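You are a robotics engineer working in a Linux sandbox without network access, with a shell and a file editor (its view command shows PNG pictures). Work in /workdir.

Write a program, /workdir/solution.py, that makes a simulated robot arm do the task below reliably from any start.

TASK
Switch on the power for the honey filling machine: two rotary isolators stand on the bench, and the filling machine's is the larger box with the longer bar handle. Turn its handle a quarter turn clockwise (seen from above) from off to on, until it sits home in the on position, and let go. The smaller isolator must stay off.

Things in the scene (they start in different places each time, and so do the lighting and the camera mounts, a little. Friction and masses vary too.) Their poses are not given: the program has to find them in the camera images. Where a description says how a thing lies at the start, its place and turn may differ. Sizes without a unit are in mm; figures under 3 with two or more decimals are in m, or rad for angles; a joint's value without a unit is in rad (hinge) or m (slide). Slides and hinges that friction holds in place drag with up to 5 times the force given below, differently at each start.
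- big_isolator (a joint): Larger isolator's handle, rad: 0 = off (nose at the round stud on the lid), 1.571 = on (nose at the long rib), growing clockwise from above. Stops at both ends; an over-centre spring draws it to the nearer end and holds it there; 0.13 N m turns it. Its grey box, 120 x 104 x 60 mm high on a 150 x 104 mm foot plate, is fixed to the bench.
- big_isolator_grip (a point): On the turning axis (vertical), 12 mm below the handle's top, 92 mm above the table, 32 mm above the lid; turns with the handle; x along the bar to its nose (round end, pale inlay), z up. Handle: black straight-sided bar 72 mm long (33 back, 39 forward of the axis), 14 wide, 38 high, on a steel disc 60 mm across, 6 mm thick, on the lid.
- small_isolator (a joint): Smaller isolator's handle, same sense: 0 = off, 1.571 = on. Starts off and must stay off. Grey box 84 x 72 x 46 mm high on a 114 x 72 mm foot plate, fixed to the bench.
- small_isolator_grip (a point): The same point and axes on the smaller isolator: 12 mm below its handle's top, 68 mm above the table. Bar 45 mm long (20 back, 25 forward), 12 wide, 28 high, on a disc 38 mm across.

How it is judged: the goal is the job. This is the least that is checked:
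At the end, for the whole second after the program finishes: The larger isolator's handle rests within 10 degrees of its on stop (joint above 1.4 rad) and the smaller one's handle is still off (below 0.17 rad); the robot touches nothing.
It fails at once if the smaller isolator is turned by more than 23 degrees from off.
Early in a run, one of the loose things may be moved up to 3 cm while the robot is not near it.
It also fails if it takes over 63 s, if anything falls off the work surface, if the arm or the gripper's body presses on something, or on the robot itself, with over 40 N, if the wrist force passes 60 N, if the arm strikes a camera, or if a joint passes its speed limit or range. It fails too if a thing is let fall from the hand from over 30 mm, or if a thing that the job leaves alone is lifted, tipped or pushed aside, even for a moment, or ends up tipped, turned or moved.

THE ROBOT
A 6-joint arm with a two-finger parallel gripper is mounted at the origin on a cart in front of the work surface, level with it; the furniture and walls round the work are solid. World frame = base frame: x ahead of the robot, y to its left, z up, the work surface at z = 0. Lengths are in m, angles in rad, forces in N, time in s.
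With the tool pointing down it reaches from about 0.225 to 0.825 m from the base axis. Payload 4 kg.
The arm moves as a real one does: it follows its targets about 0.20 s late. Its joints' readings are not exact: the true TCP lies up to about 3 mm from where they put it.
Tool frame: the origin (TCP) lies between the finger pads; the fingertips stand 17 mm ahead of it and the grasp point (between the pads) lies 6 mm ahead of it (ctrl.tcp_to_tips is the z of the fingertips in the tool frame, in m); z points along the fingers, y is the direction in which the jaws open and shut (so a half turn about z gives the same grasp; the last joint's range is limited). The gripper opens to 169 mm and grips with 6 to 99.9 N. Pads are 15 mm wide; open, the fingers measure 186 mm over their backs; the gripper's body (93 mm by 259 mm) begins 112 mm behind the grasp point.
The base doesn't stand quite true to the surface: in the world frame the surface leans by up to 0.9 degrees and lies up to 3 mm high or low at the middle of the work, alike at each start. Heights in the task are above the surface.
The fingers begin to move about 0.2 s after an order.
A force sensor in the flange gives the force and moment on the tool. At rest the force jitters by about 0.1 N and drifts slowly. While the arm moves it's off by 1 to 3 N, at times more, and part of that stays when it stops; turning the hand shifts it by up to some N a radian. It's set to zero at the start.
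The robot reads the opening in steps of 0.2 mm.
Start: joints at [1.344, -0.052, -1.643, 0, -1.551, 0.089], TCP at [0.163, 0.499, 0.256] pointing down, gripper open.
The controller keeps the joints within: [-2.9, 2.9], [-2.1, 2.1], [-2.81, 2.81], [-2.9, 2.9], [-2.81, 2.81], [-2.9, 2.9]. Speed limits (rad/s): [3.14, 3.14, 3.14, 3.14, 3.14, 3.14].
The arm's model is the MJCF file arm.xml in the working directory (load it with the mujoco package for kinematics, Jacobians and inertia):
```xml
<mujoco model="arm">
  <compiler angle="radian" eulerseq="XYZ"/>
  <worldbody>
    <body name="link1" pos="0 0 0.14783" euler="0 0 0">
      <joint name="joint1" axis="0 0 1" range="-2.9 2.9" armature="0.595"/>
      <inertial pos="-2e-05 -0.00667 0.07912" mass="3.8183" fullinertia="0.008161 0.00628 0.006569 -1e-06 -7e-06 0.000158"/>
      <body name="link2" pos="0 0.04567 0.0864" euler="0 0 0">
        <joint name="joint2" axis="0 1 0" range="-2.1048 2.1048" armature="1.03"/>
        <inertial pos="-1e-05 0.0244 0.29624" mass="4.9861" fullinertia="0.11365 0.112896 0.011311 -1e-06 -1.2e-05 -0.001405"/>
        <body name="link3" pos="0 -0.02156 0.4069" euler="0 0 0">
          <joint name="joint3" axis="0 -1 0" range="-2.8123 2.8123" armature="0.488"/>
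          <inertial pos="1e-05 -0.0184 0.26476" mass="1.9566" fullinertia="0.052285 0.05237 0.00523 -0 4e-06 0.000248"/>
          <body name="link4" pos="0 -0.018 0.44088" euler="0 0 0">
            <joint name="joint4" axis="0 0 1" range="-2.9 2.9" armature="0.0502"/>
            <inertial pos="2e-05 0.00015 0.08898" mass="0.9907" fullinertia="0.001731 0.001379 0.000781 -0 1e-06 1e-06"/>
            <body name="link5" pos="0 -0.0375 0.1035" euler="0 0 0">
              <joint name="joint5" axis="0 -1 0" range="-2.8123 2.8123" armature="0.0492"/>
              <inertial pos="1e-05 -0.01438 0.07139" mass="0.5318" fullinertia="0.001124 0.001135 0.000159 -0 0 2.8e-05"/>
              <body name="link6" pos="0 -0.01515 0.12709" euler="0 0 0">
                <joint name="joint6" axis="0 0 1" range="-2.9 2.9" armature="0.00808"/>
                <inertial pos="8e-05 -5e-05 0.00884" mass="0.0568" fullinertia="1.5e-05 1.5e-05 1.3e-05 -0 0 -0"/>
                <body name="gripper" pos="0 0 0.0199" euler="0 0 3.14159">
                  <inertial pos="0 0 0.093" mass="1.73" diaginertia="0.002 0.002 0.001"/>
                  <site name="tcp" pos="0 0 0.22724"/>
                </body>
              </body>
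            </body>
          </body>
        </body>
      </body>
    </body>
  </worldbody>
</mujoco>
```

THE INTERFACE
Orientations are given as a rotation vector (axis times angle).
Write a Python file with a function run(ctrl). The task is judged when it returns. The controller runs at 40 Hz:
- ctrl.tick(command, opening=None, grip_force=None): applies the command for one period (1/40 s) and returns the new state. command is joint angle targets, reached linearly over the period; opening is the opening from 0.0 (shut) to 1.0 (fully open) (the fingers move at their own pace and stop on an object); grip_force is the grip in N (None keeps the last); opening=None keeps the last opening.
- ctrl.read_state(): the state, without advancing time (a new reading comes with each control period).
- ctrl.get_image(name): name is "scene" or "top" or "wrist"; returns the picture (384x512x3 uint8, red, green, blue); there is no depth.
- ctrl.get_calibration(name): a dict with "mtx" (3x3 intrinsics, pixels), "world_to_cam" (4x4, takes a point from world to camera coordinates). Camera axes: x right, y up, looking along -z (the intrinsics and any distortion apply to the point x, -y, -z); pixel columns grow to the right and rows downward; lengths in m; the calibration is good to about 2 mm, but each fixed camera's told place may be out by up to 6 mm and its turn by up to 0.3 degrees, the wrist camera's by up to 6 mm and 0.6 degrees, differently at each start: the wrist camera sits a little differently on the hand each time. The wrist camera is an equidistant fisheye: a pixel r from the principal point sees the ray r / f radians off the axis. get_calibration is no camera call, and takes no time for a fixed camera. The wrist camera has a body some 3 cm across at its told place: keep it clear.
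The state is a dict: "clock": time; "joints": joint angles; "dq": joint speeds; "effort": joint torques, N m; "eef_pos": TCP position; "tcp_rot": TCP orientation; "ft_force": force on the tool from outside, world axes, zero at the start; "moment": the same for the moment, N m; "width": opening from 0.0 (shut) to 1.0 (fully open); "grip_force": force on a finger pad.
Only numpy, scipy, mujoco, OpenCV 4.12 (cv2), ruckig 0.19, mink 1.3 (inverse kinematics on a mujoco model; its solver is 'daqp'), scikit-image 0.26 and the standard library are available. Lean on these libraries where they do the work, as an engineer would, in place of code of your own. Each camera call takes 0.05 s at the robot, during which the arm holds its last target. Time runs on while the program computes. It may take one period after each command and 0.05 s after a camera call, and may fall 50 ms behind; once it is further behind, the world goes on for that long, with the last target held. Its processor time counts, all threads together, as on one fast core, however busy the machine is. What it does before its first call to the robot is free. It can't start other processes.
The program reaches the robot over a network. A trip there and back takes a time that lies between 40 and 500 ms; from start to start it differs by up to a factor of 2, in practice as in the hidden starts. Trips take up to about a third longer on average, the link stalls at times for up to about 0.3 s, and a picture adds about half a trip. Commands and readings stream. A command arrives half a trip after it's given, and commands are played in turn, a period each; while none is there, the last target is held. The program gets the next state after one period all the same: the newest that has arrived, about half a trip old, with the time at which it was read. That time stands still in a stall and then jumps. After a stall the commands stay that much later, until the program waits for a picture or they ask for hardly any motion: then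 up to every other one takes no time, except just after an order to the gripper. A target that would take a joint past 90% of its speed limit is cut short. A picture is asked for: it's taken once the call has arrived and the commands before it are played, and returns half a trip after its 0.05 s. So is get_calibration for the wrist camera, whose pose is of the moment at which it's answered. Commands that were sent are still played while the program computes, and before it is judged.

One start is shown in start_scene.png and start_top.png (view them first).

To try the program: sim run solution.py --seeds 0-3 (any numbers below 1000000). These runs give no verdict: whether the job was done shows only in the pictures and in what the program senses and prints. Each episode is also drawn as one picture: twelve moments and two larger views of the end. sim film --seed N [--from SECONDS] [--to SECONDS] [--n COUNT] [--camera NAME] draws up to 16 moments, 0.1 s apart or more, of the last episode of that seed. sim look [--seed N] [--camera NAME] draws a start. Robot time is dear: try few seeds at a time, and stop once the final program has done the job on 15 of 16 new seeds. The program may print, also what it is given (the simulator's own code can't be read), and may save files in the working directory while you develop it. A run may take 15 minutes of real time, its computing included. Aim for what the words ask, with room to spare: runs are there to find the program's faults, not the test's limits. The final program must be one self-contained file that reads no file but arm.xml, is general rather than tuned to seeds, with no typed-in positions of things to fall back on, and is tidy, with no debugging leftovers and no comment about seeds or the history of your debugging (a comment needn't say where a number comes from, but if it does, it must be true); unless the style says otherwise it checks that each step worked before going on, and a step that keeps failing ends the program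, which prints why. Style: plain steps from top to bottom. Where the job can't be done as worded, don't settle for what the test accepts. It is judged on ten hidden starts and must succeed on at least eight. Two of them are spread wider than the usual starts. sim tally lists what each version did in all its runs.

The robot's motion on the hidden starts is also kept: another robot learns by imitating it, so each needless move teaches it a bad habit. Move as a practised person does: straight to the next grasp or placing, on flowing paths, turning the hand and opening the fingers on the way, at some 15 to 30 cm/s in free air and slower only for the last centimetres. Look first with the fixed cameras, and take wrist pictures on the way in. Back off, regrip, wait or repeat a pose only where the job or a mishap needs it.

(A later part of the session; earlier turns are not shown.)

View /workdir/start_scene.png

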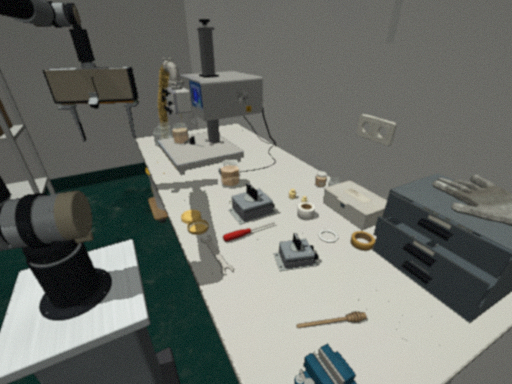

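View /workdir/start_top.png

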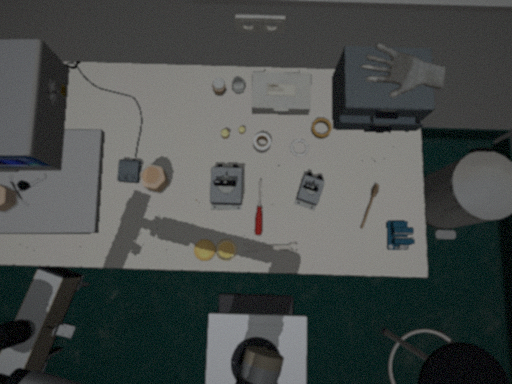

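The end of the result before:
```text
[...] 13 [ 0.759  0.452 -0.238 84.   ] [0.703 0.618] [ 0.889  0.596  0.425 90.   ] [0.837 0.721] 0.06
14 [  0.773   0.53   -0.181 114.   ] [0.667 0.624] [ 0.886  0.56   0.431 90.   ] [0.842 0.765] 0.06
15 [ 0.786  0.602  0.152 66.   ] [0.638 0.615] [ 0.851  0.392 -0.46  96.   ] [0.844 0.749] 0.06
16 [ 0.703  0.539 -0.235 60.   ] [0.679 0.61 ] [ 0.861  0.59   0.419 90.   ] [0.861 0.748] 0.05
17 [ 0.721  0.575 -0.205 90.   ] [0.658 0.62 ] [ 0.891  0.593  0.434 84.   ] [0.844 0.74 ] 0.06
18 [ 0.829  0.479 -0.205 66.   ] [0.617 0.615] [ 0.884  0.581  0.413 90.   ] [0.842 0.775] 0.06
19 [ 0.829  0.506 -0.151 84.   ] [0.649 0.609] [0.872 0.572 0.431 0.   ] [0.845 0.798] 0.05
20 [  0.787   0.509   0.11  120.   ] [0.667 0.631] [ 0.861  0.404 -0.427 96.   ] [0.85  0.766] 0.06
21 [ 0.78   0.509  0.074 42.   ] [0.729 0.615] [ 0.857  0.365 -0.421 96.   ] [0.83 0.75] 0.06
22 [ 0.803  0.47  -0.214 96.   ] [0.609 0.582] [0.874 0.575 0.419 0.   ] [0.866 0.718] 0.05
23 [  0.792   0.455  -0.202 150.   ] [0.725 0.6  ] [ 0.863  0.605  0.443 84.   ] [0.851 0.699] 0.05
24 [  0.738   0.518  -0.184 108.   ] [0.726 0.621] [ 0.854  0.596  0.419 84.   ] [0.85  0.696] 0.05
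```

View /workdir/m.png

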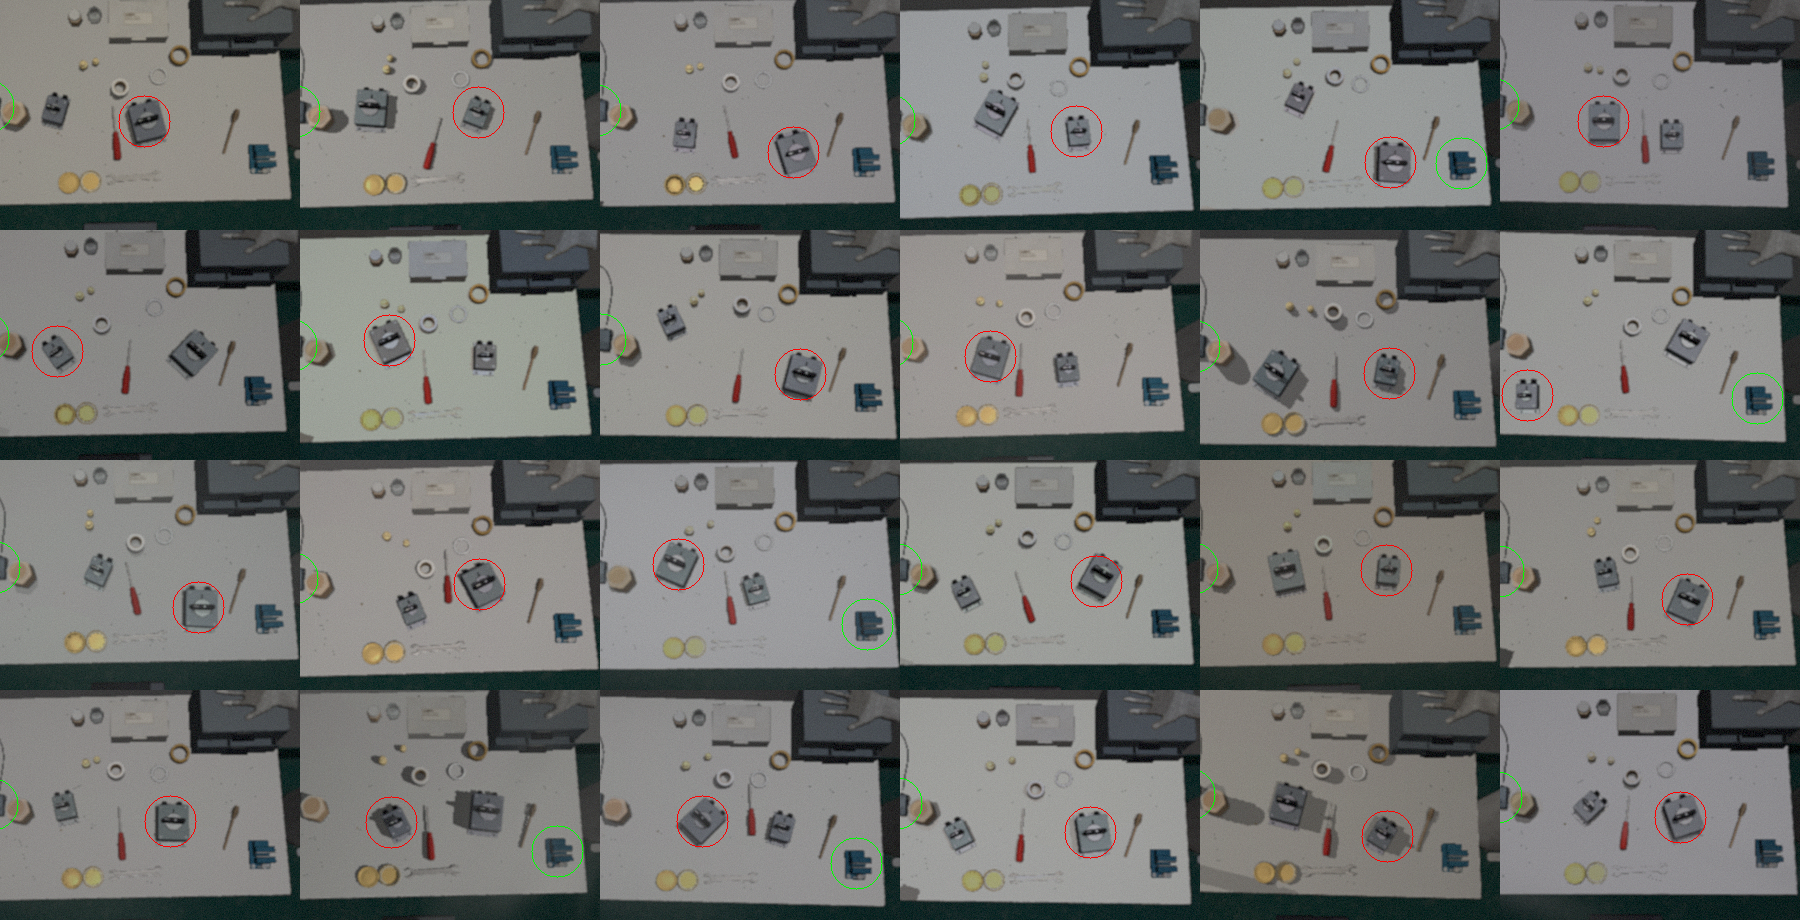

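```bash
cd /workdir; python -c "
import cv2,numpy as np
T=[]
for s in (7,11,20,23,16,21):
    im=cv2.imread(f'pics/look_{s}.png')[135:235,180:380]
    T.append(cv2.resize(cv2.convertScaleAbs(im,alpha=1.5),None,fx=4.5,fy=4.5,interpolation=cv2.INTER_CUBIC))
cv2.imwrite('m.png',np.vstack([np.hstack(T[i:i+2]) for i in range(0,6,2)]))"
```

View /workdir/m.png

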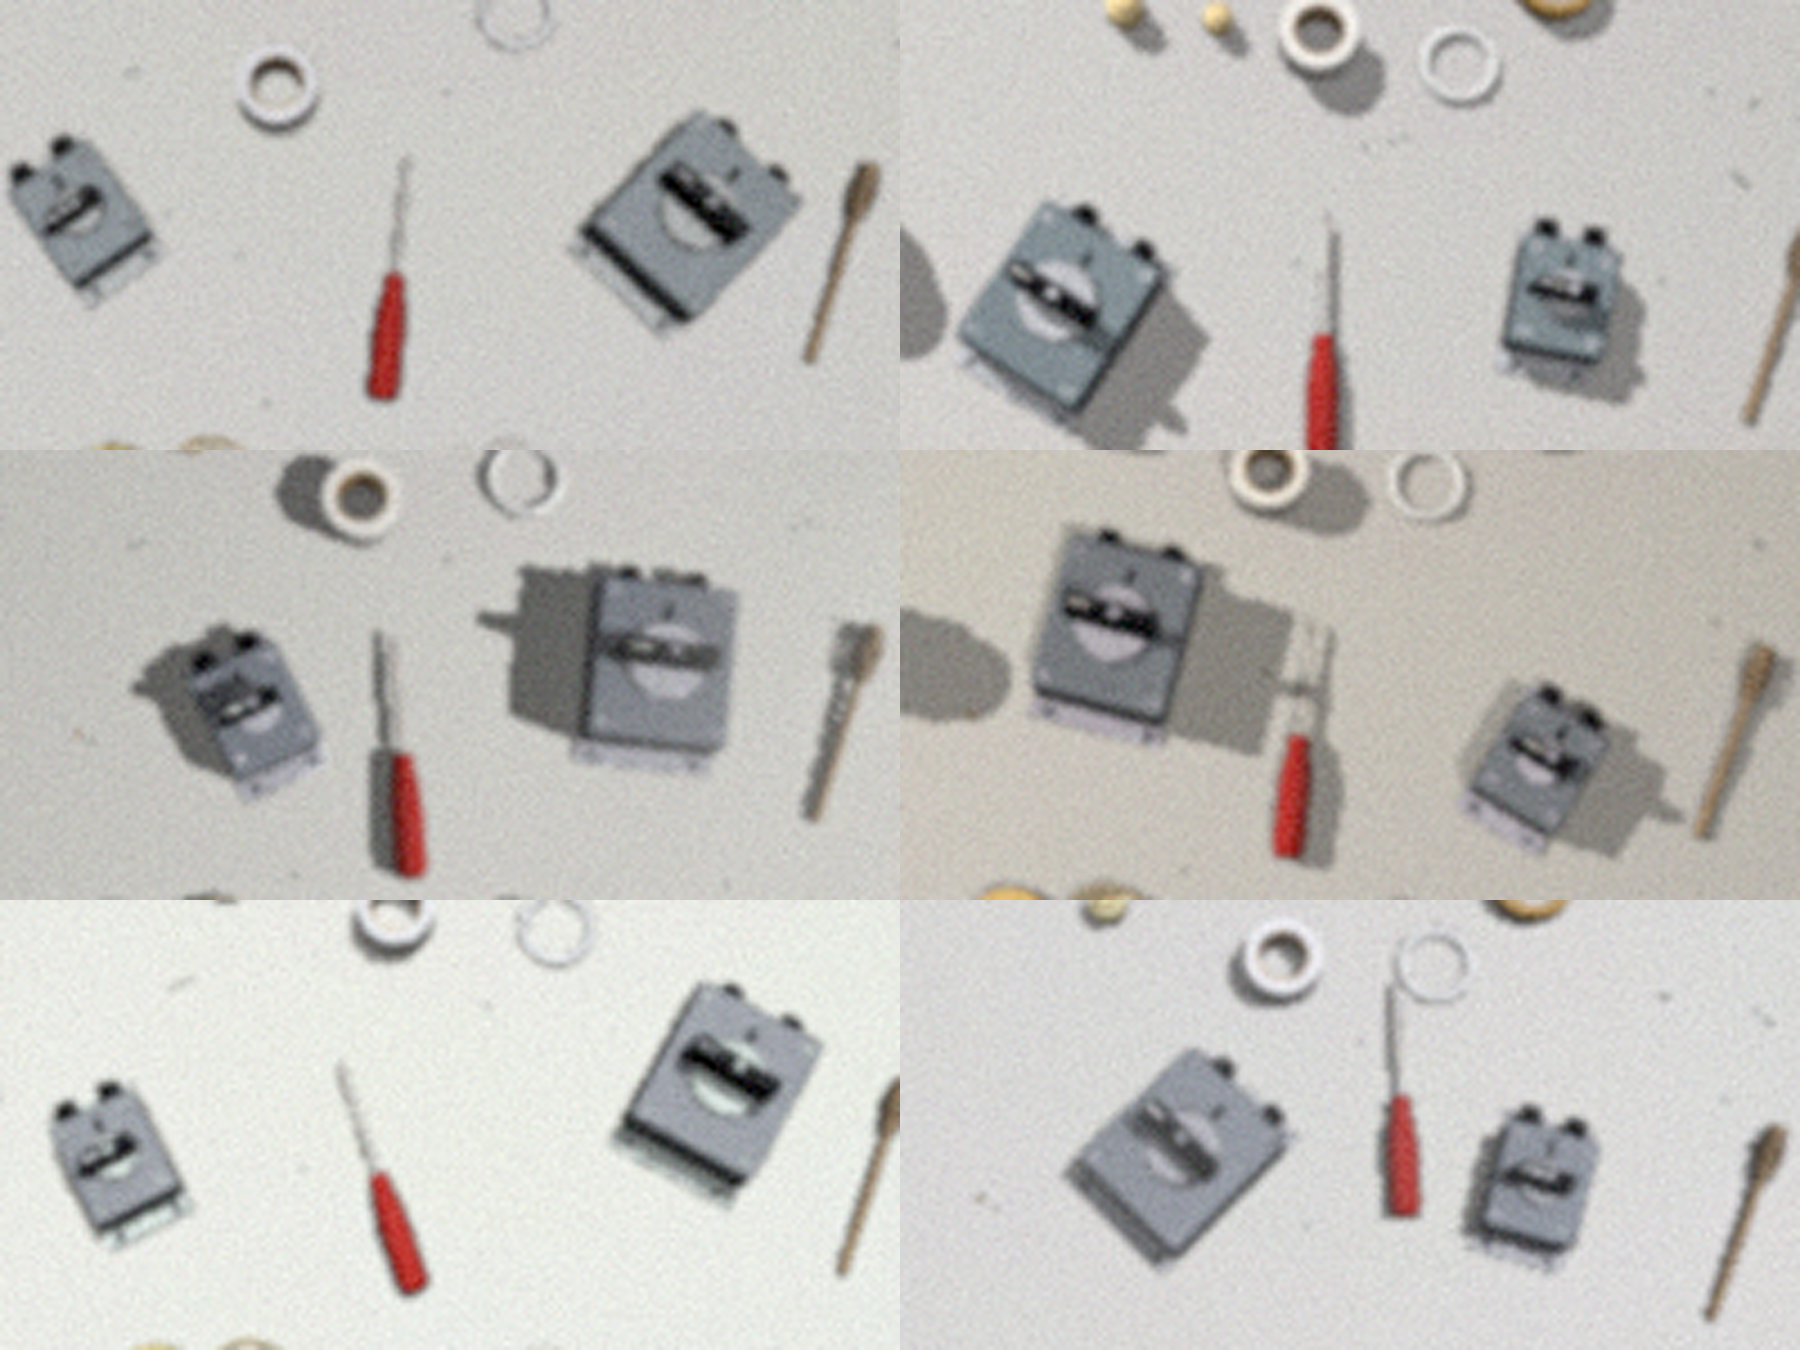

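```bash
cd /workdir; for s in $(seq 25 72); do sim look --seed $s --camera top >/dev/null; done
cat > top.py <<'E'
import cv2, numpy as np
from scipy import ndimage
LID=np.array([.104,.120]);LID_Z=.06;DISC_R=.03
def pinhole(cal,p):
    c=p@cal['world_to_cam'][:3,:3].T+cal['world_to_cam'][:3,3]
    K=cal['mtx']
    return np.stack([K[0,2]+K[0,0]*c[...,0]/-c[...,2],K[1,2]+K[1,1]*c[...,1]/c[...,2]],-1)
def rot(a): return np.array([[np.cos(a),-np.sin(a)],[np.sin(a),np.cos(a)]])
def find(img,cal):
    step=0.003; n=180; mid=np.array([.52,0])
    g=np.log(cv2.cvtColor(img,cv2.COLOR_RGB2GRAY).astype(np.float32)+15)
    g=cv2.GaussianBlur(g,(0,0),.6)
    hu,hv=np.round(LID/2/step).astype(int)
    u,v=np.meshgrid(np.arange(2-hu,hu-1)*step,np.arange(2-hv,hv-1)*step)
    t=(np.hypot(u,v)<DISC_R)*1.0
    t=cv2.GaussianBlur(t.astype(np.float32),(0,0),1)
    bar=cv2.GaussianBlur(((abs(u)<.036)&(abs(v)<.008)).astype(np.float32),(0,0),1)
    out=[]
    eye=np.linalg.inv(cal['world_to_cam'])[:3,3]
    for yaw in np.radians(np.arange(0,180,6)):
        A=step*rot(yaw);o=mid-A@[n,n]
        def plane(z):
            src=np.float32([[0,0],[2*n,0],[2*n,2*n],[0,2*n]])
            dst=pinhole(cal,np.c_[src@A.T+o,np.full(4,z)]).astype(np.float32)
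            return cv2.warpPerspective(g,cv2.getPerspectiveTransform(src,dst),(2*n+1,2*n+1),flags=cv2.INTER_LINEAR|cv2.WARP_INVERSE_MAP,borderMode=cv2.BORDER_REPLICATE)
        P=plane(LID_Z);Q=plane(.088)
        def mean(I,m): return cv2.filter2D(I,-1,(m/m.sum()).astype(np.float32))
        ring=(np.hypot(u,v)>.037)&((abs(v)>.018))
        L=mean(P,ring);sd=np.sqrt(np.maximum(mean(P*P,ring)-L*L,0))
        D=mean(P,(np.hypot(u,v)<.027)&(abs(v)>.012))
        B=mean(Q,(abs(u)<.033)&(abs(v)<.005))
        eu=cv2.blur(np.tanh(abs(cv2.Sobel(P,-1,1,0))/8/.05),(1,2*hv-3))
        ev=cv2.blur(np.tanh(abs(cv2.Sobel(P,-1,0,1))/8/.05),(2*hu-3,1))
        E=(np.roll(eu,hu,1)+np.roll(eu,-hu,1)+np.roll(ev,hv,0)+np.roll(ev,-hv,0))/4
        C=np.maximum(D-B,0)
        S=E*C/(C+3*sd+.1)
        for _ in range(3):
            i,j=np.unravel_index(S.argmax(),S.shape)
            out.append((S[i,j],*(o+A@[j,i]),np.degrees(yaw),E[i,j],sd[i,j],(D-L)[i,j],(L-B)[i,j]))
            S[max(i-20,0):i+20,max(j-20,0):j+20]=-1
    out=np.array(sorted(out,reverse=True))
    far=np.hypot(*(out[:,1:3]-out[0,1:3]).T)>.05
    return out[0],out[far][0]
if __name__=='__main__':
    import pickle,time
    np.set_printoptions(precision=3,suppress=True,linewidth=200)
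    cal=pickle.load(open('d/probe.pkl','rb'))['top'][1]
    T=[]
    for s in range(1,73):
        im=cv2.imread(f'pics/look_{s}.png')
        t=time.process_time();b,c=find(im[...,::-1].copy(),cal);t=time.process_time()-t
        print(s,b,c[:3],round(t,2))
        P=(np.array([[1,1],[1,-1],[-1,-1],[-1,1]])*LID/2)@rot(np.radians(b[3])).T+b[1:3]
        cv2.polylines(im,[(pinhole(cal,np.c_[P,[.06]*4])*8).astype(np.int32)],True,(0,0,255),1,cv2.LINE_AA,3)
        T.append(im[110:270,160:400])
    cv2.imwrite('m.png',np.vstack([np.hstack(T[i:i+8]) for i in range(0,72,8)]))
E
python top.py
```

View /workdir/m.png

```text
1 [  0.787   0.545  -0.074 102.      0.941   0.029   0.189   0.763] [ 0.385  0.329 -0.523] 0.81
2 [ 0.723  0.596  0.179 84.     0.924  0.049  0.089  0.801] [ 0.376 -0.052 -0.013] 0.71
3 [  0.701   0.438  -0.232 108.      0.923   0.038   0.19    0.49 ] [ 0.385 -0.038 -0.029] 0.72
4 [ 0.757  0.581  0.093 60.     0.906  0.034  0.071  0.951] [ 0.383 -0.065 -0.482] 0.75
5 [ 0.744  0.4   -0.223 84.     0.943  0.04   0.229  0.595] [ 0.469  0.312 -0.518] 0.8
6 [ 0.667  0.544  0.069 90.     0.85   0.031  0.11   0.595] [0.405 0.252 0.711] 0.8
7 [ 0.708  0.536 -0.233 48.     0.875  0.042 -0.038  0.995] [ 0.416 -0.064  0.017] 0.82
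8 [  0.761   0.58    0.115 114.      0.928   0.046   0.189   0.891] [ 0.422 -0.056 -0.482] 0.74
9 [ 0.756  0.462 -0.256 72.     0.924  0.04   0.094  0.898] [ 0.421  0.673 -0.534] 0.77
10 [ 0.651  0.522  0.113 72.     0.917  0.044  0.088  0.482] [ 0.412  0.32  -0.509] 0.8
11 [ 0.708  0.479  0.163 54.     0.874  0.042  0.22   0.75 ] [ 0.396  0.283 -0.54 ] 0.85
12 [ 0.734  0.579 -0.211 60.     0.9    0.05   0.056  1.057] [ 0.434 -0.056  0.027] 1.04
13 [ 0.657  0.449 -0.249 84.     0.889  0.041  0.155  0.473] [ 0.454 -0.031 -0.024] 1.02
14 [  0.691   0.53   -0.193 114.      0.913   0.038   0.027   0.641] [ 0.509  0.304 -0.54 ] 0.96
15 [ 0.71   0.607  0.158 66.     0.91   0.034  0.217  0.495] [ 0.32  0.31 -0.54] 0.85
16 [ 0.778  0.561 -0.252 60.     0.935  0.046 -0.002  1.17 ] [ 0.388  0.319 -0.537] 0.85
17 [  0.668   0.582   0.127 102.      0.856   0.03    0.018   0.657] [ 0.403  0.328 -0.54 ] 0.82
18 [ 0.73   0.478 -0.205 66.     0.916  0.046  0.104  0.831] [ 0.377  0.316 -0.54 ] 0.81
19 [ 0.692  0.505 -0.159 90.     0.876  0.047  0.182  0.721] [ 0.45  -0.056 -0.482] 0.8
20 [ 0.561  0.54  -0.207 84.     0.873  0.062  0.173  0.341] [ 0.395  0.314 -0.505] 0.77
21 [ 0.595  0.518  0.074 42.     0.821  0.035  0.07   0.466] [ 0.365  0.276 -0.5  ] 0.79
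22 [ 0.751  0.468 -0.226 96.     0.913  0.034  0.177  0.763] [ 0.435  0.282 -0.515] 0.79
23 [ 0.661  0.573  0.125 72.     0.854  0.058  0.178  0.762] [ 0.454  0.294 -0.491] 0.78
24 [  0.738   0.526  -0.194 108.      0.908   0.031   0.175   0.671] [ 0.338  0.316 -0.54 ] 0.75
25 [  0.447   0.296  -0.495 162.      0.58    0.023  -0.004   0.574] [0.38  0.539 0.152] 0.74
26 [ 0.651  0.541  0.09  90.     0.86   0.039  0.149  0.52 ] [ 0.384 -0.061 -0.473] 0.73
27 [ 0.761  0.586 -0.225 90.     0.921  0.043  0.118  0.967] [ 0.463  0.302 -0.497] 0.72
28 [ 0.733  0.568  0.155 78.     0.9    0.047  0.211  0.847] [ 0.414  0.311 -0.508] 0.74
29 [ 0.772  0.511  0.06  66.     0.954  0.044  0.306  0.681] [ 0.441  0.292 -0.537] 0.74
30 [ 0.675  0.548  0.105 72.     0.895  0.043  0.167  0.53 ] [ 0.403  0.934 -0.634] 0.75
31 [ 0.712  0.574 -0.247 66.     0.884  0.05  -0.03   1.063] [ 0.394  0.305 -0.506] 0.77
32 [  0.711   0.471  -0.118 102.      0.885   0.044   0.097   0.852] [ 0.379 -0.066  0.011] 0.78
33 [ 0.716  0.474 -0.271 60.     0.889  0.052 -0.124  1.188] [ 0.365 -0.006 -0.44 ] 0.76
34 [ 0.658  0.505  0.201 90.     0.843  0.029  0.173  0.494] [ 0.362  0.337 -0.534] 0.74
35 [ 0.658  0.493 -0.202 96.     0.898  0.032  0.043  0.495] [ 0.368  0.299 -0.52 ] 0.76
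36 [ 0.724  0.545  0.094 84.     0.917  0.034  0.121  0.632] [ 0.367 -0.077 -0.013] 0.78
37 [  0.683   0.387  -0.213 108.      0.868   0.037   0.044   0.735] [ 0.371  0.936 -0.582] 0.78
38 [ 0.719  0.536  0.067 72.     0.889  0.027  0.065  0.702] [ 0.433  0.927 -0.639] 0.78
39 [ 0.707  0.481 -0.183 90.     0.869  0.034  0.191  0.694] [ 0.419 -0.052 -0.013] 0.79
40 [ 0.635  0.533 -0.188 60.     0.846  0.041  0.144  0.53 ] [ 0.336 -0.017 -0.54 ] 0.76
41 [  0.657   0.561   0.159 114.      0.884   0.038   0.133   0.485] [ 0.317 -0.068 -0.454] 0.75
42 [ 0.648  0.522  0.065 72.     0.845  0.033  0.027  0.626] [ 0.366  0.273 -0.517] 0.77
43 [ 0.713  0.554  0.025 96.     0.909  0.041  0.098  0.708] [ 0.389  0.328 -0.534] 0.77
44 [ 0.596  0.517  0.141 96.     0.861  0.099  0.06   0.837] [ 0.381  0.313 -0.54 ] 0.78
45 [ 0.604  0.482  0.094 78.     0.916  0.102 -0.005  0.793] [ 0.356  0.949 -0.564] 0.78
46 [ 0.768  0.573  0.161 78.     0.931  0.041  0.207  0.851] [ 0.385  0.332 -0.563] 0.78
47 [ 0.754  0.496  0.165 90.     0.94   0.05   0.17   0.846] [ 0.457  0.332 -0.563] 0.79
48 [  0.706   0.485   0.146 108.      0.902   0.052   0.147   0.773] [ 0.498 -0.065 -0.482] 0.78
49 [ 0.733  0.584  0.1   66.     0.958  0.042  0.21   0.519] [ 0.38   0.286 -0.54 ] 0.78
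50 [  0.72    0.531   0.155 120.      0.879   0.047   0.078   1.016] [ 0.377 -0.068  0.006] 0.76
51 [ 0.742  0.544 -0.216 72.     0.912  0.042  0.071  0.912] [ 0.451  0.3   -0.493] 0.74
52 [ 0.616  0.502 -0.064 72.     0.814  0.061  0.133  0.752] [ 0.387  0.308 -0.521] 0.74
53 [  0.753   0.506  -0.185 120.      0.928   0.04    0.228   0.723] [ 0.354 -0.067  0.009] 0.74
54 [ 0.584  0.484 -0.057 90.     0.8    0.041  0.232  0.375] [ 0.391 -0.061  0.009] 0.73
55 [ 0.79   0.54  -0.117 66.     0.944  0.051  0.195  1.087] [ 0.423  0.314 -0.508] 0.73
56 [  0.618   0.51    0.075 102.      0.862   0.079   0.118   0.739] [ 0.388 -0.058 -0.476] 0.74
57 [ 0.724  0.479  0.068 84.     0.893  0.041  0.136  0.828] [ 0.346 -0.018 -0.438] 0.76
58 [ 0.622  0.594 -0.28  54.     0.848  0.034 -0.027  0.584] [ 0.391  0.303 -0.494] 0.75
59 [ 0.765  0.583 -0.266 84.     0.941  0.048  0.084  0.978] [ 0.415  0.296 -0.504] 0.76
60 [ 0.641  0.451 -0.258 90.     0.819  0.036  0.15   0.593] [ 0.404 -0.066  0.011] 0.73
61 [  0.765   0.566  -0.229 114.      0.941   0.043   0.35    0.646] [ 0.404 -0.038 -0.029] 0.74
62 [ 0.745  0.407 -0.232 66.     0.91   0.041  0.141  0.868] [ 0.38   0.292 -0.534] 0.73
63 [ 0.605  0.476 -0.269 60.     0.851  0.05  -0.031  0.645] [ 0.406 -0.07  -0.475] 0.74
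64 [ 0.72   0.419 -0.231 54.     0.916  0.044  0.234  0.617] [ 0.33   0.283 -0.54 ] 0.74
65 [ 0.736  0.547 -0.172 84.     0.918  0.042  0.121  0.799] [ 0.382  0.309 -0.518] 0.74
66 [ 0.649  0.524 -0.241 96.     0.907  0.029  0.15   0.317] [ 0.413 -0.067  0.009] 0.73
67 [ 0.676  0.534 -0.124 66.     0.826  0.037  0.091  0.87 ] [ 0.379 -0.07   0.003] 0.75
68 [ 0.483  0.475  0.141 90.     0.857  0.095  0.043  0.453] [ 0.351  0.27  -0.511] 0.75
69 [  0.701   0.525   0.194 102.      0.965   0.039   0.154   0.42 ] [ 0.377  0.3   -0.514] 0.74
70 [  0.563   0.291  -0.49  162.      0.658   0.021   0.002   0.971] [0.407 0.505 0.147] 0.77
71 [  0.644   0.517   0.159 102.      0.878   0.034   0.155   0.405] [ 0.362 -0.045  0.01 ] 0.79
72 [ 0.643  0.526 -0.177 90.     0.896  0.039 -0.011  0.562] [ 0.431  0.296 -0.495] 0.75
```

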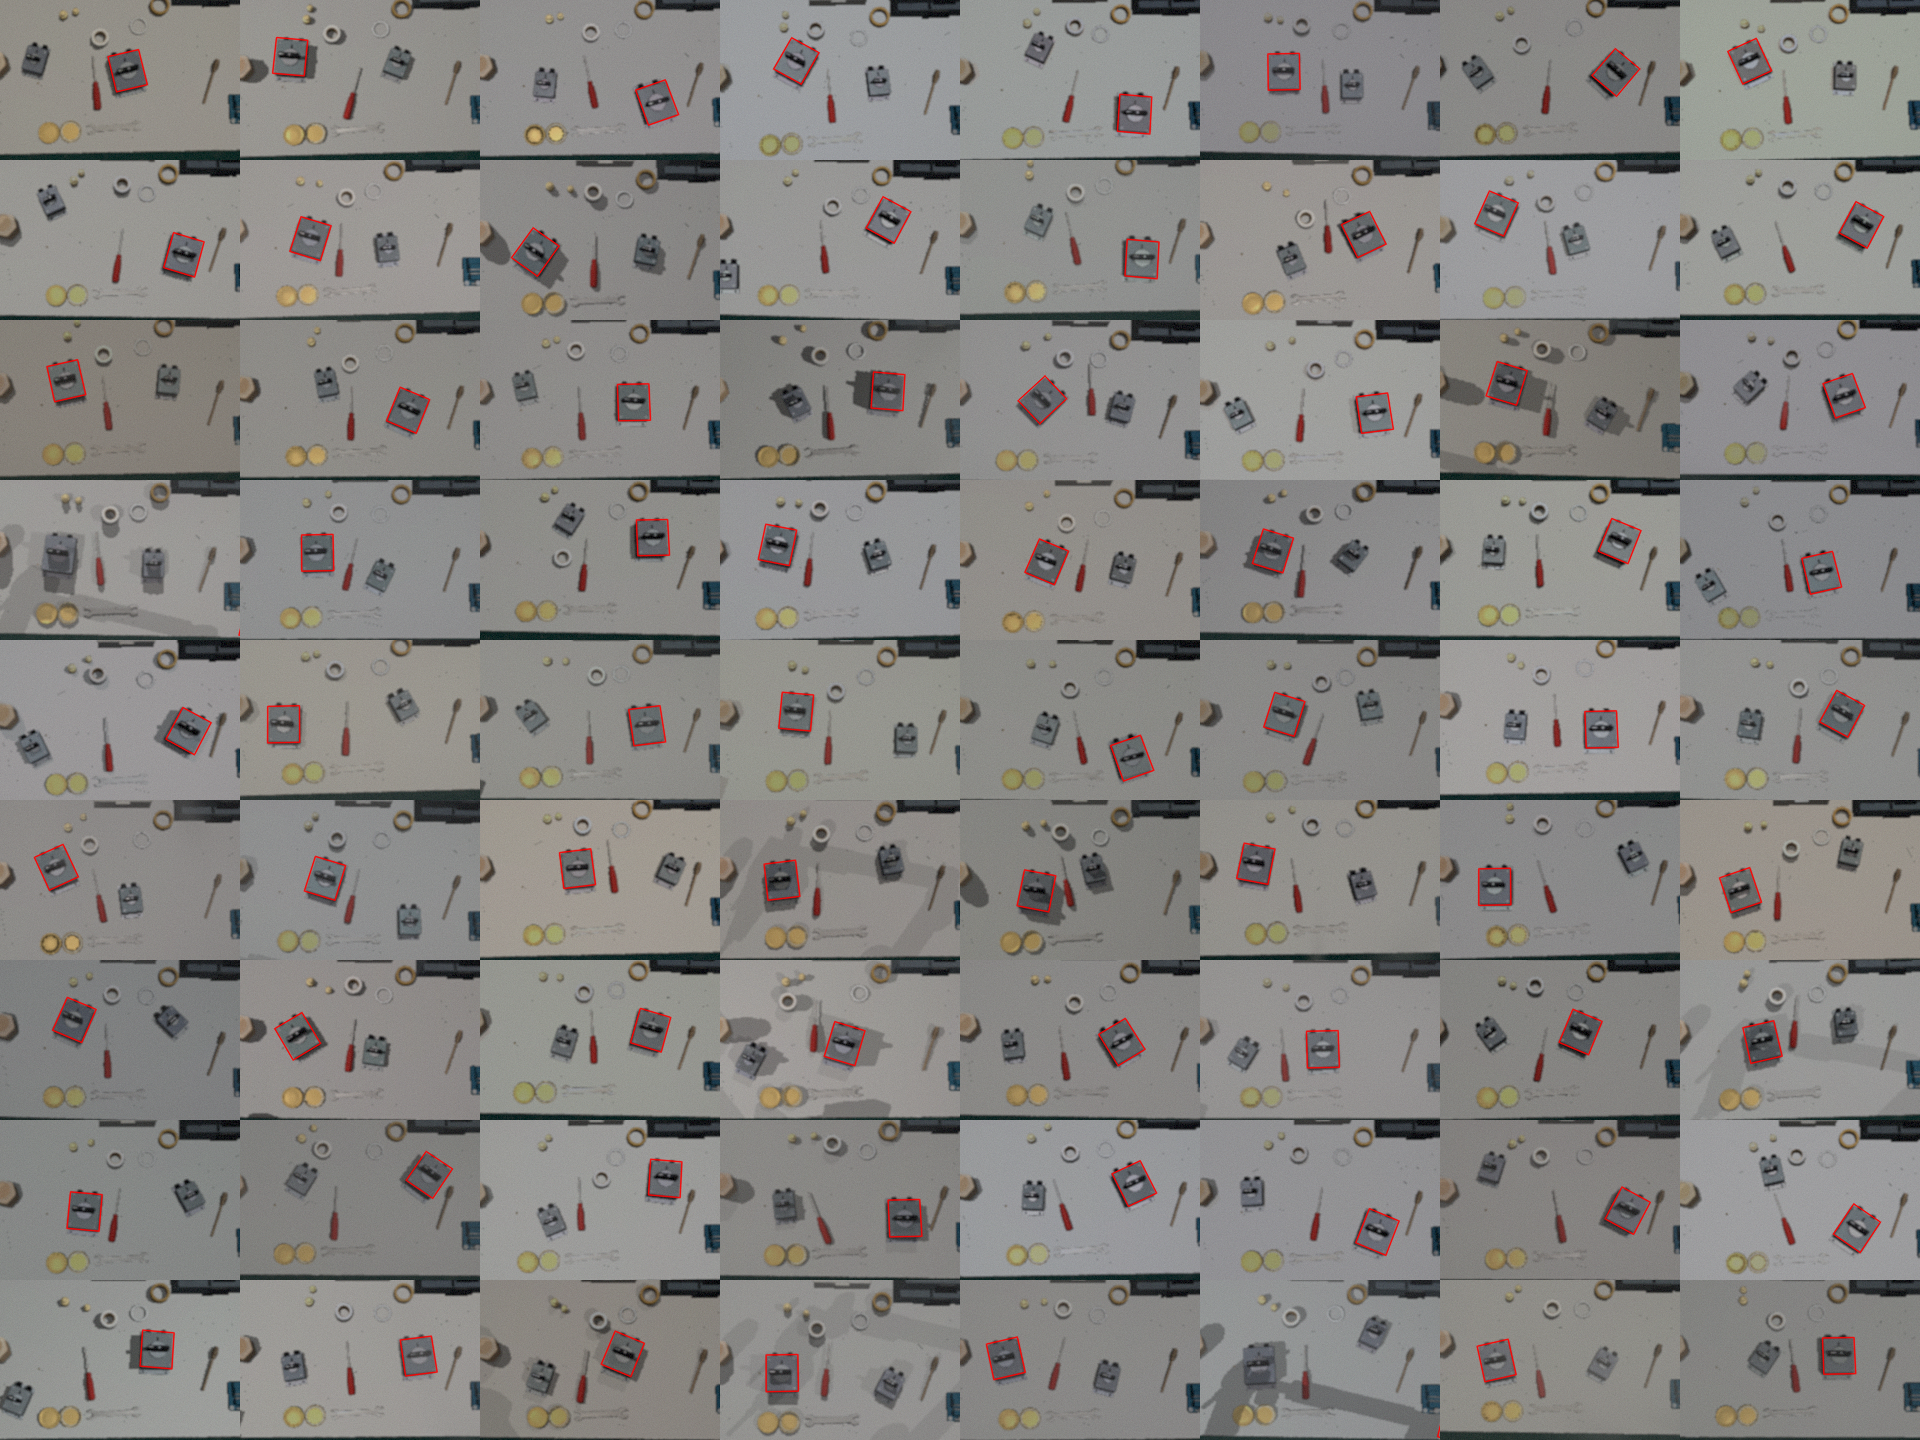

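```bash
cd /workdir; python - <<'E'
s=open('top.py').read()
a=s.index('def find');b=s.index("if __name__")
new='''def find(img,cal):
    step=0.003; n=170; mid=np.array([.52,0])
    g=np.log(cv2.cvtColor(img,cv2.COLOR_RGB2GRAY).astype(np.float32)+15)
    g=cv2.GaussianBlur(g,(0,0),.6)
    out=[]
    def box(I,su,sv): return cv2.blur(I,(int(su/step)|1,int(sv/step)|1))
    def both(I,d,ax): k=round(d/step); return [np.roll(I,k,ax),np.roll(I,-k,ax)]
    for yaw in np.radians(np.arange(0,180,6)):
        A=step*rot(yaw);o=mid-A@[n,n]
        def plane(z):
            src=np.float32([[0,0],[2*n,0],[2*n,2*n],[0,2*n]])
            dst=pinhole(cal,np.c_[src@A.T+o,np.full(4,z)]).astype(np.float32)
            return cv2.warpPerspective(g,cv2.getPerspectiveTransform(src,dst),(2*n+1,2*n+1),flags=cv2.INTER_LINEAR|cv2.WARP_INVERSE_MAP,borderMode=cv2.BORDER_REPLICATE)
        P=plane(LID_Z);Q=plane(.088)
        L=sum(both(box(P,.09,.015),.044,0))/2
        sd=np.sqrt(np.maximum(sum(both(box(P*P,.09,.015),.044,0))/2-L*L,0))
        B=box(Q,.066,.009)
        O=sum(both(box(P,.015,.12),.08,1)+both(box(P,.104,.015),.09,0))/4
        eu=box(np.minimum(abs(cv2.Sobel(P,-1,1,0))/8/.06,1),0,.11)
        ev=box(np.minimum(abs(cv2.Sobel(P,-1,0,1))/8/.06,1),.095,0)
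        E=sum(both(eu,.052,1)+both(ev,.06,0))/4
        C=np.maximum(L-B,0)
        S=E*C/(C+2*sd+.1)*np.clip((O-L)/.15,0,1)
        for _ in range(3):
            i,j=np.unravel_index(S.argmax(),S.shape)
            out.append((S[i,j],*(o+A@[j,i]),np.degrees(yaw),E[i,j],sd[i,j],(O-L)[i,j],(L-B)[i,j]))
            S[max(i-20,0):i+20,max(j-20,0):j+20]=-1
    out=np.array(sorted(out,reverse=True))
    far=np.hypot(*(out[:,1:3]-out[0,1:3]).T)>.05
    return out[0],out[far][0]
'''
open('top.py','w').write(s[:a]+new+s[b:])
E
python top.py | sort -k3 | awk '{print}' > o.txt; python - <<'E'
import re
r=[(float(re.findall(r'[-\d.]+',l)[1]),l) for l in open('/workdir/o.txt')]
for x in sorted(r)[:16]:print(x[1],end='')
print()
for x in sorted(r,key=lambda x:-float(re.findall(r'[-\d.]+',x[1])[9]))[:8]:print(x[1],end='')
E
```

```text
70 [ 0.443  0.505  0.147 90.     0.807  0.109  0.288  0.387] [ 0.345  0.025 -0.507] 0.18
25 [ 0.473  0.533  0.152 84.     0.821  0.133  0.276  0.497] [0.355 0.471 0.142] 0.18
54 [ 0.601  0.481 -0.055 96.     0.842  0.042  0.283  0.455] [ 0.34  -0.033  0.058] 0.2
20 [ 0.605  0.534 -0.207 84.     0.956  0.06   0.231  0.381] [0.361 0.02  0.065] 0.19
68 [ 0.635  0.469  0.141 90.     0.939  0.07   0.24   0.5  ] [ 0.306  0.01  -0.51 ] 0.18
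40 [ 0.648  0.534 -0.185 60.     0.876  0.042  0.343  0.524] [ 0.343 -0.006  0.066] 0.18
21 [ 0.656  0.52   0.072 42.     0.909  0.024  0.315  0.385] [ 0.49  -0.011  0.095] 0.18
60 [ 0.656  0.451 -0.258 90.     0.841  0.034  0.368  0.596] [0.36  0.001 0.06 ] 0.18
66 [ 0.659  0.525 -0.244 96.     0.957  0.022  0.314  0.319] [ 0.345  0.045 -0.031] 0.18
71 [  0.666   0.517   0.159 102.      0.929   0.027   0.244   0.392] [ 0.293 -0.025  0.063] 0.18
13 [ 0.678  0.449 -0.249 84.     0.934  0.039  0.228  0.472] [ 0.383 -0.041  0.022] 0.18
34 [ 0.68   0.505  0.201 90.     0.895  0.028  0.269  0.49 ] [ 0.345  0.078 -0.559] 0.18
56 [  0.681   0.51    0.075 102.      0.902   0.071   0.451   0.744] [ 0.318 -0.061  0.049] 0.18
52 [ 0.686  0.497 -0.062 72.     0.837  0.044  0.196  0.861] [0.301 0.456 0.227] 0.21
10 [ 0.689  0.522  0.113 72.     0.953  0.041  0.33   0.472] [0.376 0.046 0.047] 0.18
30 [ 0.694  0.548  0.105 72.     0.932  0.036  0.34   0.504] [0.436 0.013 0.07 ] 0.21

27 [ 0.811  0.586 -0.225 90.     0.96   0.037  0.304  0.95 ] [0.556 0.025 0.079] 0.19
43 [ 0.768  0.554  0.025 96.     0.954  0.035  0.316  0.706] [0.505 0.012 0.047] 0.19
21 [ 0.656  0.52   0.072 42.     0.909  0.024  0.315  0.385] [ 0.49  -0.011  0.095] 0.18
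18 [ 0.778  0.475 -0.203 66.     0.958  0.053  0.333  0.888] [ 0.448  0.046 -0.029] 0.18
3 [  0.711   0.438  -0.232 108.      0.971   0.039   0.264   0.486] [0.442 0.208 0.036] 0.19
61 [  0.735   0.565  -0.226 114.      0.957   0.05    0.397   0.661] [ 0.438 -0.092 -0.026] 0.18
30 [ 0.694  0.548  0.105 72.     0.932  0.036  0.34   0.504] [0.436 0.013 0.07 ] 0.21
12 [ 0.828  0.579 -0.211 60.     0.963  0.034  0.216  1.032] [ 0.422  0.028 -0.51 ] 0.18
```

```bash
cd /workdir; cat > probe2.py <<'E'
import cv2, mink, mujoco, pickle, time
import numpy as np
from ruckig import InputParameter, Ruckig, Trajectory, Synchronization
from scipy.spatial.transform import Rotation
E
sed -n '/^LID=/,/^if __name__/p' top.py | head -n -1 >> probe2.py
cat >> probe2.py <<'E'
model=mujoco.MjModel.from_xml_path('arm.xml')
def tool(p):
    T=np.eye(4);T[:2,:2]=rot(p[3])@np.diag([1,-1]);T[2,2]=-1;T[:3,3]=p[:3];return T
def run(ctrl):
    cfg=mink.Configuration(model);task=mink.FrameTask('tcp','site',1.0,1.0)
    s=ctrl.read_state();cfg.update(s['joints'])
    o={'s0':s,'log':[]}
    o['wcal0']=ctrl.get_calibration('wrist')
    o['top']=(ctrl.get_image('top'),ctrl.get_calibration('top'))
    b,_=find(*o['top']);print(b);o['b']=b
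    R=Rotation.from_rotvec(s['tcp_rot']).as_matrix()
    p=np.r_[s['eef_pos'],np.arctan2(R[1,0],R[0,0])]
    def go(p,op,f=None):
        task.set_target(mink.SE3.from_matrix(tool(p)))
        for _ in range(2): cfg.integrate_inplace(mink.solve_ik(cfg,[task],1,'daqp',1e-9),1)
        s=ctrl.tick(cfg.q.copy(),op,f);o['log'].append((p.copy(),cfg.q.copy(),s));return s
    def move(p,g,op):
        i=InputParameter(4);i.current_position=p;i.target_position=g;i.max_velocity=[.25,.25,.25,1.2];i.max_acceleration=[.6]*3+[3];i.max_jerk=[3]*3+[15];i.synchronization=Synchronization.Phase
        t=Trajectory(4);Ruckig(4).calculate(i,t)
        for x in np.arange(.025,t.duration+.025,.025): go(np.array(t.at_time(min(x,t.duration))[0]),op)
        return g
    p=move(p,np.array([b[1],b[2],.155,np.radians(b[3])]),.36)
    o['w']=[]
    for op in (.36,.36,.6):
        if o['w']:
            for _ in range(20): go(p,op)
        im=ctrl.get_image('wrist');s=ctrl.read_state();print(s['clock'],s['eef_pos']-p[:3],s['width'])
        o['w'].append((im,s))
    o['wcal1']=ctrl.get_calibration('wrist');o['s1']=ctrl.read_state()
    pickle.dump(o,open('d/p2_%.3f.pkl'%b[1],'wb'))
E
sim run probe2.py --seeds 7; sim run probe2.py --seeds 25; ls d
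python -c "
import cv2,numpy as np,pickle,glob
T=[np.hstack([cv2.resize(w[0][90:300,110:370,::-1],None,fx=3.5,fy=3.5,interpolation=cv2.INTER_CUBIC) for w in pickle.load(open(f,'rb'))['w'][1:]]) for f in sorted(glob.glob('d/p2*'))]
cv2.imwrite('m.png',np.vstack(T))"
```

View /workdir/m.png

```text
seed 7: ran (8.77 s, 0.11 s of it while the program computed)
  peaks (forces smoothed over 0.04 s; joint_speed as a share of its limit): {'wrist_N': 1.35, 'joint_speed': 0.24}
  printed:
    [ 7.74474800e-01  5.48040430e-01 -2.51314015e-01  4.80000000e+01
      9.11914349e-01  4.34762277e-02  3.06463242e-01  1.05348110e+00]
    4.95 [-0.00100606  0.00063657  0.00022828] 0.3595221197066477
    5.975 [-3.80378517e-05 -2.20506506e-05 -6.82304302e-08] 0.3595221197066477
    7.0 [-1.32187732e-05 -1.38823720e-05 -3.90923012e-06] 0.599532765554767
seed 7 drawn, picture: /workdir/pics/film_2_7.png
1 run
seed 25: ran (8.33 s, 0.13 s of it while the program computed)
  peaks (forces smoothed over 0.04 s; joint_speed as a share of its limit): {'wrist_N': 1.7, 'joint_speed': 0.27}
  printed:
    [ 0.48585016  0.53834925  0.14588113 84.          0.83084452  0.13394935
      0.26680708  0.51810598]
    3.9417 [-0.00113976 -0.00013163  0.00020806] 0.3595221197066477
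    5.1583 [-6.44713902e-05  2.13918951e-04 -6.29840409e-06] 0.3595221197066477
    6.375 [-1.97225279e-05  4.82907939e-05 -7.74385300e-06] 0.599532765554767
seed 25 drawn, picture: /workdir/pics/film_3_25.png
1 run
p2_0.538.pkl
p2_0.548.pkl
probe.pkl
```

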